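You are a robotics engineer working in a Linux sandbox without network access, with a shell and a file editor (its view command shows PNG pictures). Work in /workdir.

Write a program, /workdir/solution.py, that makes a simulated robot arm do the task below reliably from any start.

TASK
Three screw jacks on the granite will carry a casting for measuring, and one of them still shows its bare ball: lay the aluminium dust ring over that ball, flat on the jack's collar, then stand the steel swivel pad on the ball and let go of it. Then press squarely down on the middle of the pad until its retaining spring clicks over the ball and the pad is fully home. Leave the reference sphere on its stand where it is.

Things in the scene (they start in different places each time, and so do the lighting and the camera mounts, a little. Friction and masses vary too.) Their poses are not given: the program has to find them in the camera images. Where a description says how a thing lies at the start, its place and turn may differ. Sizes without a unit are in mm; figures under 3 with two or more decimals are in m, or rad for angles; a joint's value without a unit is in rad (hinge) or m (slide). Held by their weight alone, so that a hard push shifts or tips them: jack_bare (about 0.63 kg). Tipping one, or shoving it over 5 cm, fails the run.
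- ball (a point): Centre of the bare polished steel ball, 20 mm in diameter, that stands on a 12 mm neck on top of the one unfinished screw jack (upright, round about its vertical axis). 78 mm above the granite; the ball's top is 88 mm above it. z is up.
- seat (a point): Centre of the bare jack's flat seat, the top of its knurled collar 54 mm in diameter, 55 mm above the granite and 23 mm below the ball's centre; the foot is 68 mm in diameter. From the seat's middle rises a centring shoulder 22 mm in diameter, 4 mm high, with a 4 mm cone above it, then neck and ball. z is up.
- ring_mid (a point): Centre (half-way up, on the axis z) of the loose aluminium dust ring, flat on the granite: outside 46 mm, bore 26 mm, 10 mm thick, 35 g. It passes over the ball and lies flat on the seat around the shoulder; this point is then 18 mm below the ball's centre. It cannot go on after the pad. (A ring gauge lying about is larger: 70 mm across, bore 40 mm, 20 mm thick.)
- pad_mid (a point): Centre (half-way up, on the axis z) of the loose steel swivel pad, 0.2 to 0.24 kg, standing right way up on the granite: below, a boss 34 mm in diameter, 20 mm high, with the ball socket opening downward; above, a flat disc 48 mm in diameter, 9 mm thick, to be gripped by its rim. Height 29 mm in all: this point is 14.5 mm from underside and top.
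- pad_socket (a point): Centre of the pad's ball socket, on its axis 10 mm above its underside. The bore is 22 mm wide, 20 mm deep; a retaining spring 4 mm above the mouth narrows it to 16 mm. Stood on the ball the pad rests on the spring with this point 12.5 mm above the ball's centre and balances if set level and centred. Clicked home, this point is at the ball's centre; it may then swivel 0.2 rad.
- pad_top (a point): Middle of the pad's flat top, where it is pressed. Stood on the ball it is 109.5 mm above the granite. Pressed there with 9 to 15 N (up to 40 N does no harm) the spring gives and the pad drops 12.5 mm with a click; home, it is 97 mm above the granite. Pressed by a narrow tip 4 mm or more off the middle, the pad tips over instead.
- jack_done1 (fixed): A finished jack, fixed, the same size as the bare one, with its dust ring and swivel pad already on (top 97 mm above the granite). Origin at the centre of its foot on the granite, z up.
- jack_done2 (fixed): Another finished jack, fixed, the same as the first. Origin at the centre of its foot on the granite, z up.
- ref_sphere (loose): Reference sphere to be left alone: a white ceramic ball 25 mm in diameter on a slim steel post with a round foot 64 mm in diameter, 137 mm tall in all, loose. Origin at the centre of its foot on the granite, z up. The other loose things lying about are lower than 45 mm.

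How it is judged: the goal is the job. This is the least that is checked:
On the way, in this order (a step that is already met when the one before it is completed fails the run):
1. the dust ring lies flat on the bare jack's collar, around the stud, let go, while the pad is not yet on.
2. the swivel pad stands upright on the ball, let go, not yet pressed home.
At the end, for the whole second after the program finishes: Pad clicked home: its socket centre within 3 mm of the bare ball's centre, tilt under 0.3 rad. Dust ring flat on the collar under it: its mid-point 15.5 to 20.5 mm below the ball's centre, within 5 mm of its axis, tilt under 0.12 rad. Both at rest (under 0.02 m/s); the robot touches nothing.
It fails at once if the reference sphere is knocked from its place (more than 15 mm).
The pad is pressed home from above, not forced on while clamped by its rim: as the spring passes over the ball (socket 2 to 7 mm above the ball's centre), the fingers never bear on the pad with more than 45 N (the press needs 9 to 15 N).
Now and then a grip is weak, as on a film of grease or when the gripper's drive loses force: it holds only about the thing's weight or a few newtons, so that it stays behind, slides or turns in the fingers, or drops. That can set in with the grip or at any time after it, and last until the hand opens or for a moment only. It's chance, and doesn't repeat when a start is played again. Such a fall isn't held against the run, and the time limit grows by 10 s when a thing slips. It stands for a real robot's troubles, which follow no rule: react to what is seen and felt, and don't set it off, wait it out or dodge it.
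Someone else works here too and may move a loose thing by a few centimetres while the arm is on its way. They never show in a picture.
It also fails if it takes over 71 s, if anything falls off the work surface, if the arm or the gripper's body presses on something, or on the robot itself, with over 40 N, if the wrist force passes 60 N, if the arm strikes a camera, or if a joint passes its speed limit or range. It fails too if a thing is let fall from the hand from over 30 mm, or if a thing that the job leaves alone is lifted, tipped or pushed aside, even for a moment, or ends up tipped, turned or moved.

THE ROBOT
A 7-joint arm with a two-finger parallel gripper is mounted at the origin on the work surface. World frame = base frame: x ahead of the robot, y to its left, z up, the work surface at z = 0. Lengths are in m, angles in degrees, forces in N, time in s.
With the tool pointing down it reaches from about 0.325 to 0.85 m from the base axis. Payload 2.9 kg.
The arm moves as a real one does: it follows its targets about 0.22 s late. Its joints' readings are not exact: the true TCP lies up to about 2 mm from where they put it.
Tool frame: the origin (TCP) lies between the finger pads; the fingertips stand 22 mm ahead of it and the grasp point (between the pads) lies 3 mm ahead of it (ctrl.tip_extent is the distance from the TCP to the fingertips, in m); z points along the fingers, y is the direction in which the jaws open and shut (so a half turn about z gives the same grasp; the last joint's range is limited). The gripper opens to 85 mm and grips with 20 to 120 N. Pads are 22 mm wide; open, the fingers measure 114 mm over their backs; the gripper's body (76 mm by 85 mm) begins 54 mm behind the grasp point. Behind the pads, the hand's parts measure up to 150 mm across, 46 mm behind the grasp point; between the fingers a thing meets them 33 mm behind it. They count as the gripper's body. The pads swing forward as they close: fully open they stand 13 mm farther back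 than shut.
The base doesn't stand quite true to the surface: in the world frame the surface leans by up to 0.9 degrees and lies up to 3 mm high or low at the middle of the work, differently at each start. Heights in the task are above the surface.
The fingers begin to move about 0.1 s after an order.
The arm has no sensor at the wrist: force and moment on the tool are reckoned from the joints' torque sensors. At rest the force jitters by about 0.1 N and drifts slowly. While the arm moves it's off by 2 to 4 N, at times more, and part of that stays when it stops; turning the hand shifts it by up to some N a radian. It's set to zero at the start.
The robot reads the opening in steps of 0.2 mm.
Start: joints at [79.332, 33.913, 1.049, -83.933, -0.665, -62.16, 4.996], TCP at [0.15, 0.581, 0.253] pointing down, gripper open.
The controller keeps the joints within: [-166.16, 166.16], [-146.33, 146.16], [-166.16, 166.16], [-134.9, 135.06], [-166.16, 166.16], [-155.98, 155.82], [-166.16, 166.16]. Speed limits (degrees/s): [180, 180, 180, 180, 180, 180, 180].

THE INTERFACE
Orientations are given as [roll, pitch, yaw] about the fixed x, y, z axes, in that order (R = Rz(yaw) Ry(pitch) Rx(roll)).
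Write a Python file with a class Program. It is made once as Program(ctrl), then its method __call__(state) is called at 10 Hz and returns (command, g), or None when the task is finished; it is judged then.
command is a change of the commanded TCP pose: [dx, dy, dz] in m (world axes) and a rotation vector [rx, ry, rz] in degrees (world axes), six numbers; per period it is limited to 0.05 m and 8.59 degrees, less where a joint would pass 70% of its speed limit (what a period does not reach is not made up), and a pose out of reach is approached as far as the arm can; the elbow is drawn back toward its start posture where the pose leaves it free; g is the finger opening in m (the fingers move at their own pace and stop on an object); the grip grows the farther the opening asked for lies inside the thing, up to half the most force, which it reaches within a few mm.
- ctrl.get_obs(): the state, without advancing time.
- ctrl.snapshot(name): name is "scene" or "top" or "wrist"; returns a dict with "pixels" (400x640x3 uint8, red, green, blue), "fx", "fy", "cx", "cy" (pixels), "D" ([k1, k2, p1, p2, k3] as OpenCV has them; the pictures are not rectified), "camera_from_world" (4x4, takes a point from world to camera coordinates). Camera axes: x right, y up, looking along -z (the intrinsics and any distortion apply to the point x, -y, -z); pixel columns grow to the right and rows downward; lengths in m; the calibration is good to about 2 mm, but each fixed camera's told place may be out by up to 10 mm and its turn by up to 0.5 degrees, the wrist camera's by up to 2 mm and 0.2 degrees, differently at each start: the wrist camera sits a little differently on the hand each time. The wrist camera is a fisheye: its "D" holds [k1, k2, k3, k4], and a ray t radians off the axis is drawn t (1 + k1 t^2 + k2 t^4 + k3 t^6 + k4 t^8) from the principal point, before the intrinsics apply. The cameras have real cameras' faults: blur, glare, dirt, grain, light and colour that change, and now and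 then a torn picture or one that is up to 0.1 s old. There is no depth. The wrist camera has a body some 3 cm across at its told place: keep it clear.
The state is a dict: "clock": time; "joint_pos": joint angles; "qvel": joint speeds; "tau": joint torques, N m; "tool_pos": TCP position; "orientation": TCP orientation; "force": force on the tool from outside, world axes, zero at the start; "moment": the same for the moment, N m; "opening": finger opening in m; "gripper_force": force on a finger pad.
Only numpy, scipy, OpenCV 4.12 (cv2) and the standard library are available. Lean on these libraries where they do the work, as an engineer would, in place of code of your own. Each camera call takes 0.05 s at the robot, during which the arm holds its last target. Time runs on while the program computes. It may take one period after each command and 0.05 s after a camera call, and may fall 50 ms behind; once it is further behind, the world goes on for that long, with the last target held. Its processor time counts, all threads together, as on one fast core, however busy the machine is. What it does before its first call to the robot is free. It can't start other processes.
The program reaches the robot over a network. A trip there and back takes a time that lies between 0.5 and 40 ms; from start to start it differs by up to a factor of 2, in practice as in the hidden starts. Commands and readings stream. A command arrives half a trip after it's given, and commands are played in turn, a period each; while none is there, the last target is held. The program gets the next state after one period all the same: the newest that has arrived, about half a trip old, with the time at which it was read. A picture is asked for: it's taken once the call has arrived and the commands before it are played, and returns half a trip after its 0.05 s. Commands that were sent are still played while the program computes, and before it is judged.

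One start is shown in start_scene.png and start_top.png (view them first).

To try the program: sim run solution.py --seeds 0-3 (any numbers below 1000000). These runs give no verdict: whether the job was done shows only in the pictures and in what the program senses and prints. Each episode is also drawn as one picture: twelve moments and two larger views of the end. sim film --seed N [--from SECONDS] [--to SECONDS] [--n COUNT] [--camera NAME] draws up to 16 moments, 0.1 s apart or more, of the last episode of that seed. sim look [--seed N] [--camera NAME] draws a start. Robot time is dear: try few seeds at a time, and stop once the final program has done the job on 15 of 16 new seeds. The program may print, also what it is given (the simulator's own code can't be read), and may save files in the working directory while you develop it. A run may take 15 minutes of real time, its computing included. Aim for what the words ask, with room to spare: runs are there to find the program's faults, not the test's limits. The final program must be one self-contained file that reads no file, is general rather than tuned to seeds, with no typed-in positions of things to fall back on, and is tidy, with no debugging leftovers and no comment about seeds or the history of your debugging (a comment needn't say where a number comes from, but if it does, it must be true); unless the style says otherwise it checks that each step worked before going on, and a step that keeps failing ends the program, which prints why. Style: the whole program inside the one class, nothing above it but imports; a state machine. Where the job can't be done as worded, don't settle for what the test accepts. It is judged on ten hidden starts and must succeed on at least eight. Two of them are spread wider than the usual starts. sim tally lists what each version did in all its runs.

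View /workdir/start_scene.png

View /workdir/start_top.png

```bash
cd /workdir; ls -la; sim --help; sim run --help; sim look --help; sim film --help; nproc; python3 -c "import cv2,scipy,numpy;print(cv2.__version__,scipy.__version__,numpy.__version__)"
```

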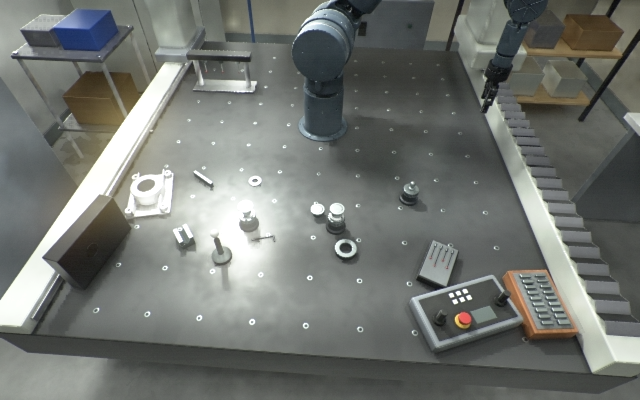

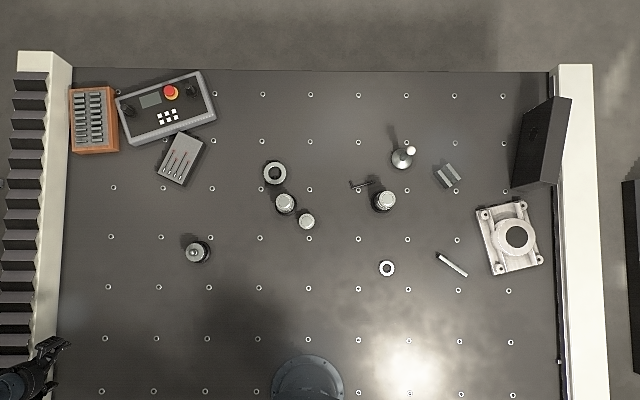

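```text
total 672
drwxr-xr-x  3 agent agent   4096 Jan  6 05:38 .
drwxr-xr-x 23 root  root    4096 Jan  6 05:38 ..
drwxr-xr-x  2 agent agent   4096 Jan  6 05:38 pics
-rw-r--r--  1 agent agent 334246 Jan  1  1970 start_scene.png
-rw-r--r--  1 agent agent 336190 Jan  1  1970 start_top.png
usage: sim [-h] {run,look,film,tally} ...

positional arguments:
  {run,look,film,tally}

options:
  -h, --help            show this help message and exit
usage: sim run [-h] [--seeds SEEDS] [--film] program

positional arguments:
  program

options:
  -h, --help     show this help message and exit
  --seeds SEEDS
  --film
usage: sim look [-h] [--seed SEED] [--camera CAMERA]

options:
  -h, --help       show this help message and exit
  --seed SEED
  --camera CAMERA
usage: sim film [-h] [--seed SEED] [--from START] [--to STOP] [--n N]
                [--camera CAMERA]

options:
  -h, --help       show this help message and exit
  --seed SEED
  --from START
  --to STOP
  --n N
  --camera CAMERA
4
4.12.0 1.16.1 2.3.5
```

```bash
cd /workdir; mkdir -p d; cat > probe.py <<'E'
import numpy as np, cv2, pickle, time, os
class Program:
    def __init__(s, ctrl):
        s.c=ctrl; s.k=0; s.log=[]
        print([a for a in dir(ctrl) if not a.startswith('_')], ctrl.tip_extent)
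        s.id=len([f for f in os.listdir('d') if f.startswith('p')])
    def __call__(s, st):
        if s.k==0:
            print(st)
            d={n:s.c.snapshot(n) for n in ['scene','top','wrist']}
            for n in d: print(n,{k:v for k,v in d[n].items() if k!='pixels'})
            d['st']=st
            pickle.dump(d,open('d/p%d_%d.pkl'%(s.id,int(time.time()*1000)%100000),'wb'))
            s.k=1
            return np.zeros(6),0.085
        return None
E
time sim run probe.py --seeds 0; ls d pics
```

```text
seed 0: ran (1.6 s)
  peaks (forces smoothed over 0.04 s; joint_speed as a share of its limit): {'wrist_N': 0.15, 'joint_speed': 0.0}
  printed:
    ['PlanningError', 'get_obs', 'snapshot', 'tip_extent'] 0.022
    {'clock': 0.0, 'joint_pos': array([ 79.33190259,  33.91991066,   1.14364546, -84.29703425,
            -0.60266228, -62.15811195,   4.99633488]), 'qvel': array([-0.49740102, -0.13934669, -0.36534075,  0.01143423,  0.0170813 ,
            0.28175465,  0.04045243]), 'tau': array([-2.66402959e-01, -1.27364799e+02, -7.06811265e+00,  2.25115370e+01,
           -1.76624723e+00, -4.10628795e-02,  4.14551553e-02]), 'tool_pos': array([0.14830736, 0.57814094, 0.25089348]), 'orientation': array([-179.92536532,    0.37584746,   75.56938794]), 'force': array([0., 0., 0.]), 'moment': array([-0.00211651, -0.00136904, -0.00318357]), 'gripper_force': 0.0, 'opening': 0.085484}
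    scene {'fx': 361.7583333333334, 'fy': 361.30833333333334, 'cx': 316.23333333333335, 'cy': 201.14999999999998, 'D': array([-0.05518,  0.06231, -0.00017,  0.00153, -0.02112]), 'camera_from_world': array([[-0.04729292,  0.99873799,  0.0169056 ,  0.01435605],
           [-0.77175375, -0.04727903,  0.63416152,  0.3453868 ],
           [ 0.63416049,  0.01694438,  0.77301576, -1.59891184],
           [ 0.        ,  0.        ,  0.        ,  1.        ]])}
    top {'fx': 400.1, 'fy': 400.1, 'cx': 310.3, 'cy': 208.2, 'D': array([0.028, 0.   , 0.   , 0.   , 0.   ]), 'camera_from_world': array([[-0.0101967 , -0.99992685, -0.00650495, -0.0028651 ],
           [ 0.99723648, -0.01064758,  0.07352574, -0.53179639],
           [-0.07358963, -0.00573726,  0.9972721 , -1.18043011],
           [ 0.        ,  0.        ,  0.        ,  1.        ]])}
    wrist {'fx': 213.91, 'fy': 214.26, 'cx': 322.21, 'cy': 194.31, 'D': array([-0.01833, -0.00669,  0.00142, -0.0001 ]), 'camera_from_world': array([[ 0.96850452, -0.24898686, -0.00213134,  0.00306251],
           [ 0.23518598,  0.91756616, -0.32056185, -0.52432417],
           [ 0.08177133,  0.30996434,  0.94722519, -0.56864649],
           [ 0.        ,  0.        ,  0.        ,  1.        ]])}
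seed 0 drawn, picture: /workdir/pics/film_1_0.png
1 run
d:
p0_45399.pkl

pics:
film_1_0.png

real	0m6.055s
user	0m0.028s
sys	0m0.003s
```

```bash
cd /workdir; cat > a.py <<'E'
import pickle,glob,cv2,numpy as np
from scipy.spatial.transform import Rotation as R
d=pickle.load(open(glob.glob('d/p0*')[0],'rb'))
st=d['st'];T=np.eye(4);T[:3,:3]=R.from_euler('xyz',st['orientation'],degrees=True).as_matrix();T[:3,3]=st['tool_pos']
np.set_printoptions(precision=4,suppress=True)
print(np.linalg.inv(T)@np.linalg.inv(d['wrist']['camera_from_world']))
for n in ['top','scene']: print(np.linalg.inv(d[n]['camera_from_world']))
cv2.imwrite('w.png',cv2.resize(d['wrist']['pixels'][...,::-1],None,fx=2,fy=2))
E
python3 a.py; for s in 1 2 3 4 5 6; do sim look --seed $s --camera top; done
```

View /workdir/w.png

View /workdir/pics/film_1_0.png

```text
[[ 0.0002  0.9493  0.3143  0.0813]
 [ 1.     -0.0005  0.0007 -0.0021]
 [ 0.0008  0.3143 -0.9493 -0.1202]
 [ 0.      0.      0.      1.    ]]
[[-0.0102  0.9972 -0.0736  0.4434]
 [-0.9999 -0.0106 -0.0057 -0.0153]
 [-0.0065  0.0735  0.9973  1.2163]
 [ 0.      0.      0.      1.    ]]
[[-0.0473 -0.7718  0.6342  1.2812]
 [ 0.9987 -0.0473  0.0169  0.0291]
 [ 0.0169  0.6342  0.773   1.0167]
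 [ 0.      0.      0.      1.    ]]
picture: /workdir/pics/look_1.png
picture: /workdir/pics/look_2.png
picture: /workdir/pics/look_3.png
picture: /workdir/pics/look_4.png
picture: /workdir/pics/look_5.png
picture: /workdir/pics/look_6.png
```

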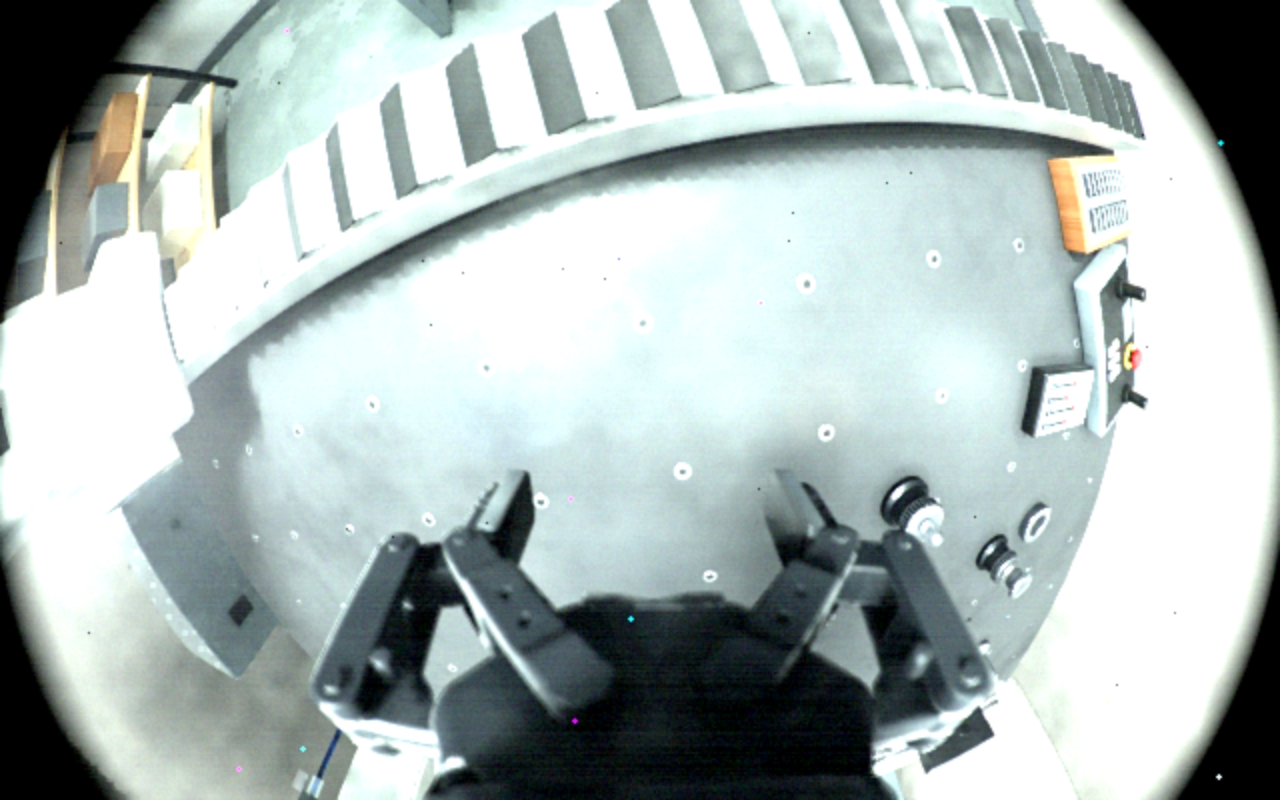

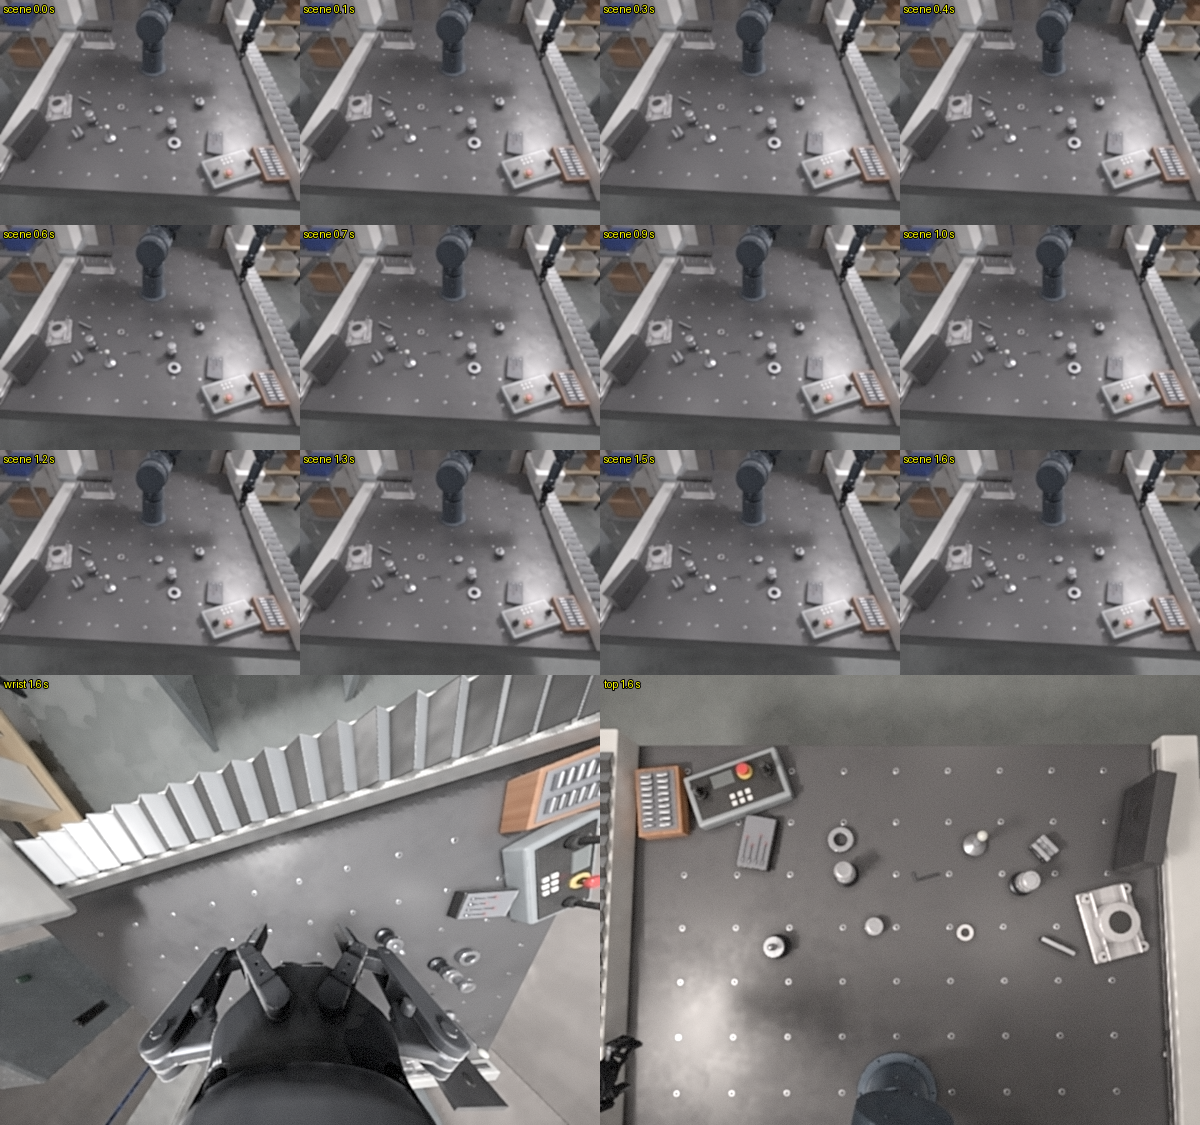

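```bash
cd /workdir; python3 -c "
import cv2,numpy as np
I=[cv2.imread('pics/look_%d.png'%i) for i in range(1,7)];print(I[0].shape)
cv2.imwrite('w.png',np.vstack([np.hstack(I[i:i+2]) for i in (0,2,4)]))"
```

View /workdir/w.png

```text
(400, 640, 3)
```

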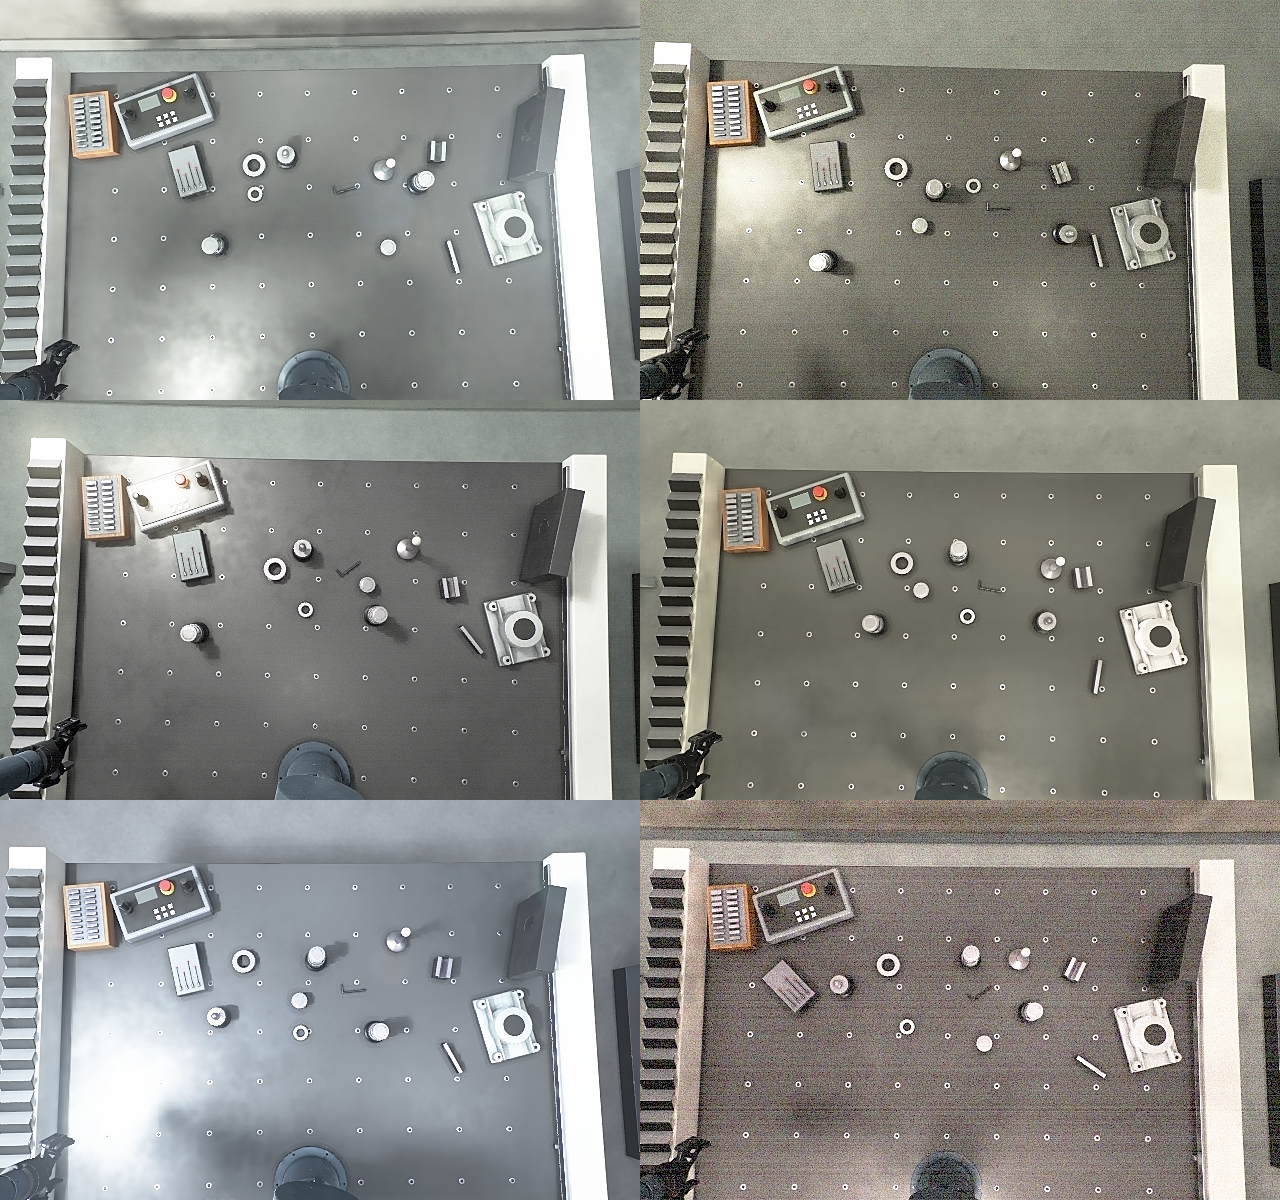

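```bash
cd /workdir; cat > a.py <<'E'
import pickle,glob,cv2,numpy as np
d=pickle.load(open(glob.glob('d/p0*')[0],'rb'))
s=d['top'];T=np.linalg.inv(s['camera_from_world'])
cv2.imwrite('w.png',cv2.resize(s['pixels'][100:300,120:520,::-1],None,fx=4,fy=4,interpolation=cv2.INTER_CUBIC))
E
python3 a.py
```

View /workdir/w.png

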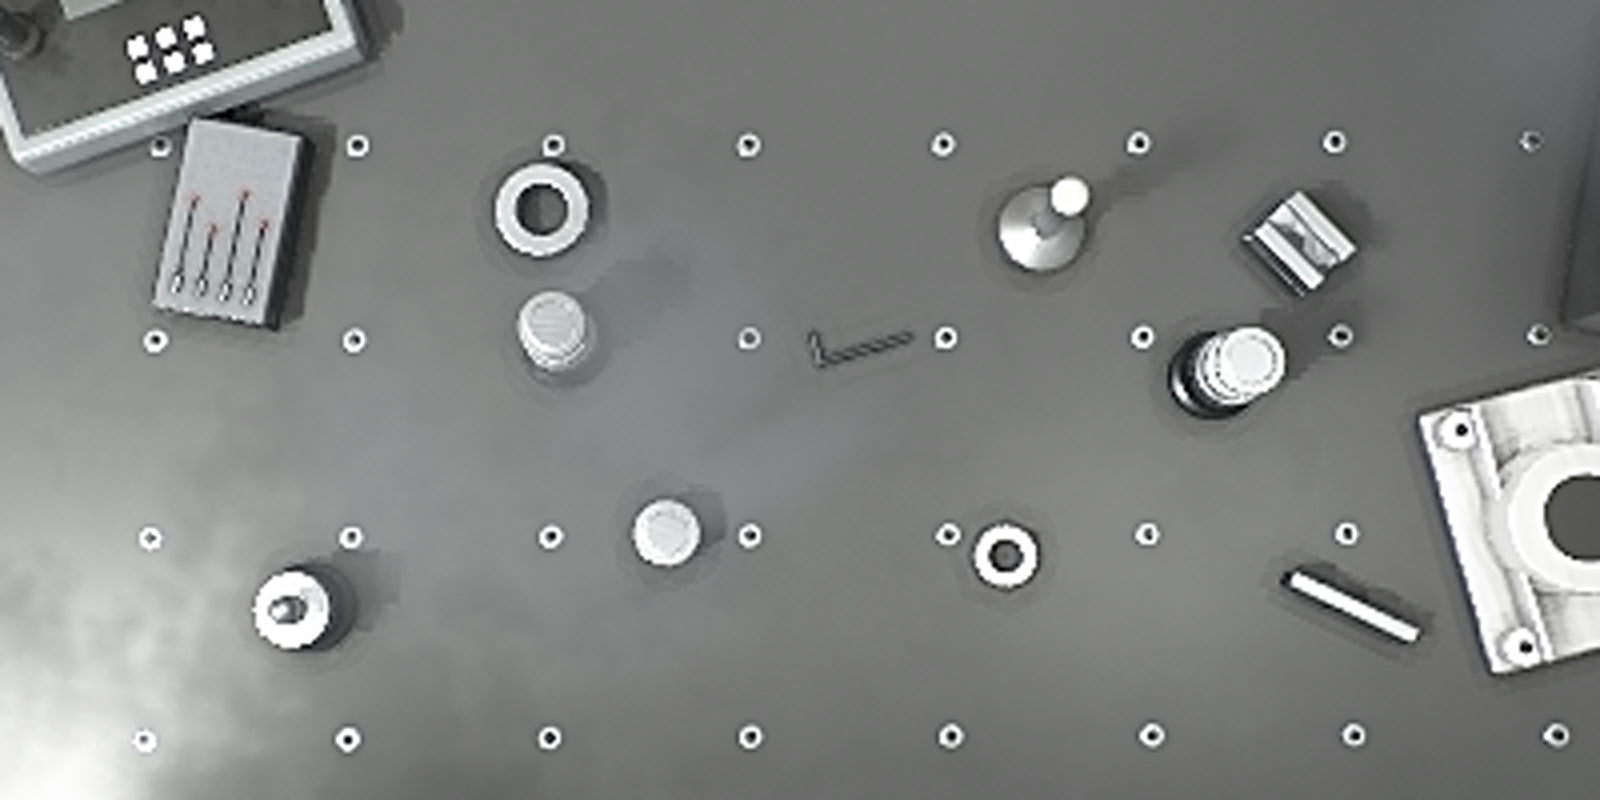

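```bash
cd /workdir; cat > probe2.py <<'E'
import numpy as np, cv2, pickle, time, os
from scipy.spatial.transform import Rotation as R
class Program:
    def __init__(s, ctrl):
        s.c=ctrl; s.log=[]; s.shots=[]; s.gen=None; s.g=0.085
    def back(s,sn,uv,z):
        K=np.array([[sn['fx'],0,sn['cx']],[0,sn['fy'],sn['cy']],[0,0,1]])
        n=cv2.undistortPoints(np.array([[uv]],float),K,sn['D'])[0,0]
        T=np.linalg.inv(sn['camera_from_world']);d=T[:3,:3]@[n[0],-n[1],-1]
        return T[:3,3]+d*(z-T[2,3])/d[2]
    def move(s,p,yaw,v=0.35,wait=6):
        p=np.array(p,float);R1=R.from_euler('xyz',[180,0,yaw],degrees=True)
        rv=(R1*s.R.inv()).as_rotvec(degrees=True);dp=p-s.p
        n=int(max(np.linalg.norm(dp)/v*15,np.linalg.norm(rv)/6*1.5,4))
        u=np.linspace(0,1,n+1);u=np.diff(u*u*(3-2*u))
        for a in u:
            s.p=s.p+a*dp; yield np.r_[a*dp,a*rv]
        s.R=R1
        for i in range(wait): yield np.zeros(6)
    def shot(s,tag,n='wrist'):
        d=s.c.snapshot(n);d['st']=s.c.get_obs();d['tag']=tag;d['name']=n;s.shots.append(d);return d
    def run(s):
        s.p=s.st['tool_pos'].copy();s.R=R.from_euler('xyz',s.st['orientation'],degrees=True)
        t=s.shot('top','top');s.shot('scene','scene')
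        J=s.back(t,(193.2,252.3),.055);P=s.back(t,(286.7,233.2),.029);G=s.back(t,(371.5,239),.01);D=s.back(t,(432.5,189.5),.097)
        print(J,P,G,D)
        for y in (.2,0,-.2):
            yield from s.move([.45,y,.2],0);s.shot('sv')
        yield from s.move([D[0],D[1],.17],-30);s.shot('done')
        yield from s.move([G[0],G[1],.17],0);s.shot('ring')
        for yaw in (0,80,-80):
            yield from s.move([G[0],G[1],.08],yaw);s.shot('ring')
        yield from s.move([G[0],G[1],.15],0,wait=0)
        yield from s.move([P[0],P[1],.15],0);s.shot('pad')
        yield from s.move([P[0],P[1],.09],0);s.shot('pad')
        yield from s.move([P[0],P[1],.16],0,wait=0)
        for yaw in (-60,30,120):
            yield from s.move([J[0],J[1],.14],yaw);s.shot('jack')
        s.g=0
        yield from s.move([J[0],J[1],.14],30);s.shot('jack')
        yield from s.move([J[0],J[1]-.08,.14],30)
        yield from s.move([J[0],J[1]-.08,.035],30);s.shot('low')
        for i in range(60):
            s.p[2]-=.0005; yield np.array([0,0,-.0005,0,0,0])
            if s.st['force'][2]>15:break
        for i in range(6): yield np.zeros(6)
        yield from s.move([J[0],J[1]-.08,.06],30)
        pickle.dump((s.shots,s.log,(J,P,G,D)),open('d/close0.pkl','wb'))
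    def __call__(s, st):
        s.st=st
        if s.gen is None: s.gen=s.run()
        c=next(s.gen,None)
        s.log.append((st,s.p.copy()))
        return None if c is None else (c,s.g)
E
time sim run probe2.py --seeds 0
cat > a.py <<'E'
import pickle,glob,cv2,numpy as np
from scipy.spatial.transform import Rotation as R
np.set_printoptions(precision=4,suppress=True,linewidth=200)
sh,log,_=pickle.load(open('d/close0.pkl','rb'))
W=[s for s in sh if s['name']=='wrist']
for s in W:
    st=s['st'];T=np.eye(4);T[:3,:3]=R.from_euler('xyz',st['orientation'],degrees=True).as_matrix();T[:3,3]=st['tool_pos']
    X=np.linalg.inv(T)@np.linalg.inv(s['camera_from_world'])
    print(s['tag'],X[:3,3],R.from_matrix(X[:3,:3]).as_euler('xyz',degrees=True),st['tool_pos'],st['orientation'],st['force'])
I=[s['pixels'][...,::-1] for s in W]
cv2.imwrite('w.png',np.vstack([np.hstack(I[i:i+3]) for i in (0,3,6,9,12)]))
for st,p in log[:30]+log[-75:]: print(round(st['clock'],2),(st['tool_pos']-p)*1000,p[2].round(4),st['force'].round(2),st['opening'])
E
python3 a.py
```

View /workdir/w.png

```text
seed 0: ran (40.39 s)
  peaks (forces smoothed over 0.04 s; joint_speed as a share of its limit): {'wrist_N': 37.54, 'joint_speed': 0.46}
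  printed:
    [0.40517766 0.33046259 0.055     ] [0.45752868 0.06220019 0.029     ] [ 0.43781402 -0.19105361  0.01      ] [ 0.57490148 -0.35176462  0.097     ]
seed 0 drawn, picture: /workdir/pics/film_2_0.png
1 run
sv [ 0.0808 -0.0018 -0.1206] [161.6803  -0.0739  90.0116] [0.4531 0.2039 0.2012] [179.8932  -0.3733  -0.0499] [ 3.7641 -5.0843 -1.413 ]
sv [ 0.0813 -0.0021 -0.1202] [161.6786  -0.0443  90.0397] [0.4519 0.0034 0.2024] [179.9257  -0.3839   0.1161] [ 5.1319 -3.3718 -0.2139]
sv [ 0.0813 -0.0021 -0.1203] [161.6947  -0.0407  90.0204] [ 0.452  -0.1965  0.2025] [179.9029  -0.4412   0.0765] [ 4.5043 -5.5479 -1.0887]
done [ 0.0809 -0.0021 -0.1195] [161.6151  -0.0304  89.9716] [ 0.5765 -0.3483  0.1686] [179.9093  -0.0748 -29.9847] [ 2.9116 -6.8788 -1.0354]
ring [ 0.0814 -0.0018 -0.1202] [161.6672  -0.038   90.0037] [ 0.4402 -0.189   0.1736] [179.8529  -0.458   -0.0288] [ 4.4095 -5.6843 -0.7912]
ring [ 0.0814 -0.0019 -0.1207] [161.7136  -0.0144  89.9958] [ 0.4403 -0.1883  0.0837] [179.8808  -0.4945  -0.0206] [ 4.4333 -6.5268  0.3903]
ring [ 0.0812 -0.0024 -0.1197] [161.6973  -0.1388  90.0084] [ 0.4415 -0.1887  0.0835] [179.5078  -0.3565  79.9627] [-1.36    0.9361 -1.4017]
ring [ 0.0813 -0.0021 -0.1202] [161.6726  -0.0475  89.9898] [ 0.4396 -0.1882  0.0825] [179.9103  -0.3409 -80.0741] [  0.0765 -12.051    0.0084]
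pad [ 0.0812 -0.0019 -0.1202] [161.673   -0.0401  89.9581] [0.4591 0.0643 0.1524] [179.9067  -0.373   -0.1476] [ 4.8611 -4.9064  0.2994]
pad [ 0.0816 -0.002  -0.1209] [161.7476  -0.0334  89.9921] [0.4598 0.0661 0.093 ] [-179.9842   -0.415     0.015 ] [ 4.3813 -5.5813 -0.2457]
jack [ 0.0808 -0.0017 -0.1206] [161.6405  -0.0945  89.9447] [0.4057 0.3348 0.14  ] [179.6746  -0.4871 -59.8046] [  1.8686 -12.5989   1.0406]
jack [ 0.0811 -0.0017 -0.1207] [161.7014  -0.0339  90.0064] [0.4074 0.3331 0.1446] [179.9471  -0.5975  29.9709] [ 4.0602 -1.468  -0.7194]
jack [ 0.0812 -0.0022 -0.1195] [161.6632  -0.1307  90.0051] [0.4077 0.3339 0.1439] [179.6734  -0.4261 119.9416] [-4.495  -1.8889 -1.0723]
jack [ 0.0818 -0.0027 -0.1199] [161.7159  -0.0448  89.9472] [0.4064 0.334  0.1404] [179.8474  -0.1452  29.9965] [ 1.4242 -2.2088  0.5051]
low [ 0.0815 -0.002  -0.1207] [161.7232  -0.0413  89.9936] [0.4079 0.254  0.0391] [179.934   -0.5522  30.057 ] [ 4.0518 -1.4506 -0.6239]
0.0 [-2.1873  2.7415  0.369 ] 0.2505 [0. 0. 0.] 0.085484
0.22 [-8.3528 10.5565  1.4786] 0.2495 [-0.62 -0.61 -0.25] 0.085484
0.32 [-18.3989  23.023    3.3801] 0.2478 [-1.21 -1.64 -0.05] 0.084968
0.42 [-29.9564  38.4752   6.9302] 0.2456 [-1.15  0.31 -0.75] 0.084968
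0.52 [-39.5125  51.7923   9.1141] 0.2429 [-1.78  1.69 -1.31] 0.084968
0.62 [-46.8525  62.1415  10.4251] 0.2399 [-1.25  1.05 -0.72] 0.084968
0.72 [-53.3695  71.6341  11.896 ] 0.2366 [ 0.13  2.46 -2.71] 0.084968
0.82 [-59.0486  79.6786  13.2857] 0.233 [-0.32  2.36  0.6 ] 0.084968
0.92 [-63.7979  86.187   14.4107] 0.2293 [ 0.75  0.03 -0.91] 0.084968
1.02 [-67.0467  90.7965  15.2575] 0.2254 [ 0.74  0.33 -0.44] 0.084968
1.12 [-68.8548  93.5235  15.811 ] 0.2216 [ 0.46  0.34 -1.13] 0.084968
1.22 [-69.2489  94.3711  16.0575] 0.2179 [ 3.35 -0.42 -1.26] 0.084968
1.32 [-68.2374  93.3275  15.9989] 0.2143 [ 1.88  0.49 -1.83] 0.084968
1.42 [-65.8459  90.5295  16.2579] 0.211 [ 1.85 -1.02 -1.5 ] 0.084968
1.52 [-61.5951  86.3536  18.0958] 0.208 [ 2.48 -1.73  0.48] 0.084968
1.62 [-55.6864  80.282   19.8154] 0.2053 [ 4.42 -3.07  1.  ] 0.084968
1.72 [-49.0964  71.5166  18.6657] 0.2031 [ 4.92 -1.78 -1.61] 0.084968
1.82 [-42.8664  59.1638  15.7438] 0.2014 [ 4.91 -3.05 -1.2 ] 0.084968
1.92 [-36.3366  44.2645  12.1566] 0.2004 [ 4.42 -3.62 -1.23] 0.084968
2.02 [-25.525   29.8283  10.0113] 0.2 [ 2.97 -3.59 -0.79] 0.084968
2.12 [-15.055   16.6831   8.2802] 0.2 [ 3.02 -4.68 -1.31] 0.084968
2.22 [-7.1066  7.2787  7.2978] 0.2 [ 1.8  -5.38 -1.84] 0.084968
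2.32 [-1.8277  2.2524  6.0175] 0.2 [ 4.67 -5.48 -0.33] 0.084968
2.42 [-0.7145  2.8237  3.9488] 0.2 [ 3.57 -5.   -1.18] 0.084968
2.52 [0.3462 3.5054 3.0414] 0.2 [ 4.59 -5.89 -0.91] 0.084968
2.62 [1.4336 3.5061 2.2836] 0.2 [ 4.97 -5.04 -0.47] 0.084968
2.72 [ 2.5103 12.3583  1.719 ] 0.2 [ 3.82 -5.04 -1.47] 0.084968
2.88 [ 3.9455 35.4187  0.7308] 0.2 [ 4.05 -5.59 -0.4 ] 0.084968
2.98 [ 3.0221 64.8168  0.167 ] 0.2 [ 3.8  -3.19 -1.27] 0.084968
3.08 [ 2.4151 91.3917  0.7736] 0.2 [ 4.36 -2.97 -1.27] 0.084968
31.45 [2.1611 3.9942 2.071 ] 0.14 [-0.77  0.01 -0.23] 0.0
31.55 [2.1352 4.0416 2.0178] 0.14 [-0.85 -0.93 -0.4 ] 0.0
31.65 [2.1099 4.0919 1.9661] 0.14 [ 1.23 -0.34  0.15] 0.0
31.75 [2.0894 4.1467 1.9184] 0.14 [ 0.73 -0.54  0.19] 0.0
31.85 [2.0752 4.2023 1.8753] 0.14 [ 3.85 -1.23 -0.18] 0.0
31.95 [2.0618 4.254  1.8352] 0.14 [ 2.   -1.35  0.23] 0.0
32.05 [2.052  4.3009 1.799 ] 0.14 [ 1.61 -1.39  0.27] 0.0
32.15 [2.0471 4.3453 1.77  ] 0.14 [ 2.19 -2.39 -0.1 ] 0.0
32.25 [2.0436 4.3817 1.7442] 0.14 [ 3.18 -2.01 -0.3 ] 0.0
32.35 [1.9704 4.3148 1.7351] 0.14 [ 2.18 -0.5   0.31] 0.0
32.45 [1.7755 4.0105 1.7979] 0.14 [ 3.5  -1.69 -2.15] 0.0
32.55 [1.6996 4.0646 1.7657] 0.14 [ 3.49 -2.79 -1.29] 0.0
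32.65 [1.819  4.1379 1.7102] 0.14 [ 3.41 -4.97  0.3 ] 0.0
32.75 [1.6879 5.423  0.811 ] 0.14 [ 2.88 -1.78  1.62] 0.0
32.85 [ 1.6622 17.2647  0.122 ] 0.14 [ 1.08 -1.27  0.16] 0.0
33.02 [ 1.1024 42.6213  1.5692] 0.14 [ 2.75 -1.09  0.58] 0.0
33.12 [-0.1428 66.2636  2.0161] 0.14 [3.2  0.38 0.27] 0.0
33.22 [ 0.148  66.0952  1.65  ] 0.14 [ 3.73 -0.64 -1.69] 0.0
33.32 [ 0.8179 44.8668  1.9434] 0.14 [ 4.57 -1.42  0.28] 0.0
33.42 [ 0.9    24.1514  2.7513] 0.14 [ 2.58 -2.58 -0.55] 0.0
33.52 [ 1.5111 11.6133  3.4025] 0.14 [ 2.76 -1.73 -1.03] 0.0
33.62 [1.9878 6.4246 3.2884] 0.14 [ 3.77 -1.33 -1.22] 0.0
33.72 [1.9619 3.7935 2.7219] 0.14 [ 3.68 -1.   -1.14] 0.0
33.82 [1.8944 2.6275 2.355 ] 0.14 [ 3.55 -1.21  0.25] 0.0
33.92 [ 1.614   3.0139 18.5767] 0.1236 [ 2.41 -2.53  1.46] 0.0
34.02 [ 1.7085  3.0312 54.7245] 0.0875 [ 2.4  -2.47  1.01] 0.0
34.12 [ 3.2789  4.2689 89.1172] 0.0514 [ 1.97 -2.58  1.03] 0.0
34.22 [ 7.4105  6.2823 94.4826] 0.035 [ 2.32 -3.32  1.21] 0.0
34.32 [ 8.2431  6.45   67.1908] 0.035 [ 4.04 -1.88 -0.7 ] 0.0
34.42 [ 5.9098  5.1486 36.7349] 0.035 [ 3.79 -3.11  0.19] 0.0
34.52 [ 3.9454  3.3932 17.1651] 0.035 [ 3.39 -1.73 -0.38] 0.0
34.62 [3.6672 3.2958 9.651 ] 0.035 [ 3.35 -1.32 -0.47] 0.0
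34.72 [4.0625 3.8365 7.4356] 0.035 [ 3.5  -1.15  1.14] 0.0
34.82 [3.7848 4.0442 6.1481] 0.035 [ 3.51 -2.7   1.49] 0.0
34.92 [3.1027 3.761  5.3038] 0.0345 [ 4.32 -2.63 -0.14] 0.0
35.08 [2.196  3.2417 4.2328] 0.034 [ 4.03 -1.68 -1.09] 0.0
35.17 [1.9555 3.1281 4.1826] 0.0335 [ 3.4  -1.78 -1.29] 0.0
35.27 [1.7607 3.1081 4.1124] 0.033 [ 2.84 -2.54 -0.78] 0.0
35.38 [1.5735 3.1048 4.0103] 0.0325 [ 3.5  -2.82 -0.64] 0.0
35.48 [1.4283 3.1295 3.9295] 0.032 [ 3.11 -3.21 -0.86] 0.0
35.58 [1.3127 3.1788 3.8821] 0.0315 [ 2.86 -3.61 -0.27] 0.0
35.67 [1.3078 3.1351 3.8775] 0.031 [ 3.69 -2.98 -0.52] 0.0
35.77 [1.6006 2.9582 3.9568] 0.0305 [ 2.54 -3.02  0.44] 0.0
35.88 [1.638  2.9112 3.9658] 0.03 [ 1.18 -3.14  0.66] 0.0
35.98 [1.6915 2.8679 3.977 ] 0.0295 [ 2.32 -2.8   1.69] 0.0
36.08 [1.7237 2.8417 3.9848] 0.029 [ 3.09 -2.6   2.18] 0.0
36.17 [1.7447 2.824  3.9892] 0.0285 [ 4.31 -2.2   2.52] 0.0
36.27 [1.7568 2.8146 3.9933] 0.028 [ 4.14 -1.4   0.79] 0.0
36.38 [1.7655 2.8101 3.995 ] 0.0275 [ 2.86 -2.42  0.56] 0.0
36.48 [1.7721 2.8032 3.9968] 0.027 [ 3.08 -1.29  0.15] 0.0
36.58 [1.7743 2.8019 3.9972] 0.0265 [ 2.67 -1.48  0.9 ] 0.0
36.67 [1.7777 2.8005 3.9973] 0.026 [ 1.92 -1.47  0.23] 0.0
36.77 [1.7791 2.7981 3.9975] 0.0255 [ 2.08 -1.83  0.26] 0.0
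36.88 [1.7793 2.7974 3.9977] 0.025 [ 3.5  -1.79  0.9 ] 0.0
36.98 [1.7797 2.7976 3.9977] 0.0245 [ 3.36 -1.59  0.77] 0.0
37.08 [1.7796 2.7971 3.9987] 0.024 [ 3.45 -1.85 -0.19] 0.0
37.17 [1.7808 2.7972 3.9983] 0.0235 [ 3.73 -2.62  0.77] 0.0
37.27 [1.7808 2.7978 3.9981] 0.023 [ 3.5  -3.88  1.18] 0.0
37.38 [1.7932 2.8062 4.3529] 0.0225 [ 1.74 -3.89 10.81] 0.0
37.48 [1.8069 2.7922 4.322 ] 0.0225 [ 0.01 -3.22 19.72] 0.0
37.58 [1.8162 2.7859 4.2955] 0.0225 [-1.94 -3.29 27.3 ] 0.0
37.67 [1.8239 2.7844 4.2795] 0.0225 [-3.21 -3.38 32.52] 0.0
37.77 [1.8254 2.7839 4.2725] 0.0225 [-3.68 -3.47 34.22] 0.0
37.88 [1.8253 2.7832 4.2692] 0.0225 [-3.9  -3.42 35.45] 0.0
37.98 [1.8277 2.7837 4.2659] 0.0225 [-4.09 -3.33 36.3 ] 0.0
38.08 [ 1.8281  2.7831 -1.5965] 0.0284 [-4.4  -3.1  37.12] 0.0
38.17 [  1.8303   2.7794 -14.4896] 0.0412 [-4.36 -3.25 37.75] 0.0
38.27 [  1.8364   2.7782 -27.3804] 0.0541 [-4.37 -2.68 37.52] 0.0
38.38 [  1.9003   2.8339 -33.001 ] 0.06 [ 4.32 -3.97  0.15] 0.0
38.48 [  0.5982   2.5412 -26.003 ] 0.06 [ 3.54 -0.9  -2.57] 0.0
38.58 [  0.4699   0.7989 -13.7619] 0.06 [ 2.58 -3.56 -0.83] 0.0
38.67 [ 2.0038  1.2068 -3.525 ] 0.06 [ 3.47  0.44 -0.58] 0.0
38.77 [1.3725 1.7327 0.2049] 0.06 [ 3.66 -3.5  -1.4 ] 0.0
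38.88 [0.2414 1.5294 0.5524] 0.06 [ 4.26 -2.66 -1.43] 0.0
38.98 [-0.2124  1.3024  0.6527] 0.06 [ 4.65 -0.97 -1.63] 0.0

real	0m46.619s
user	0m0.033s
sys	0m0.007s
```

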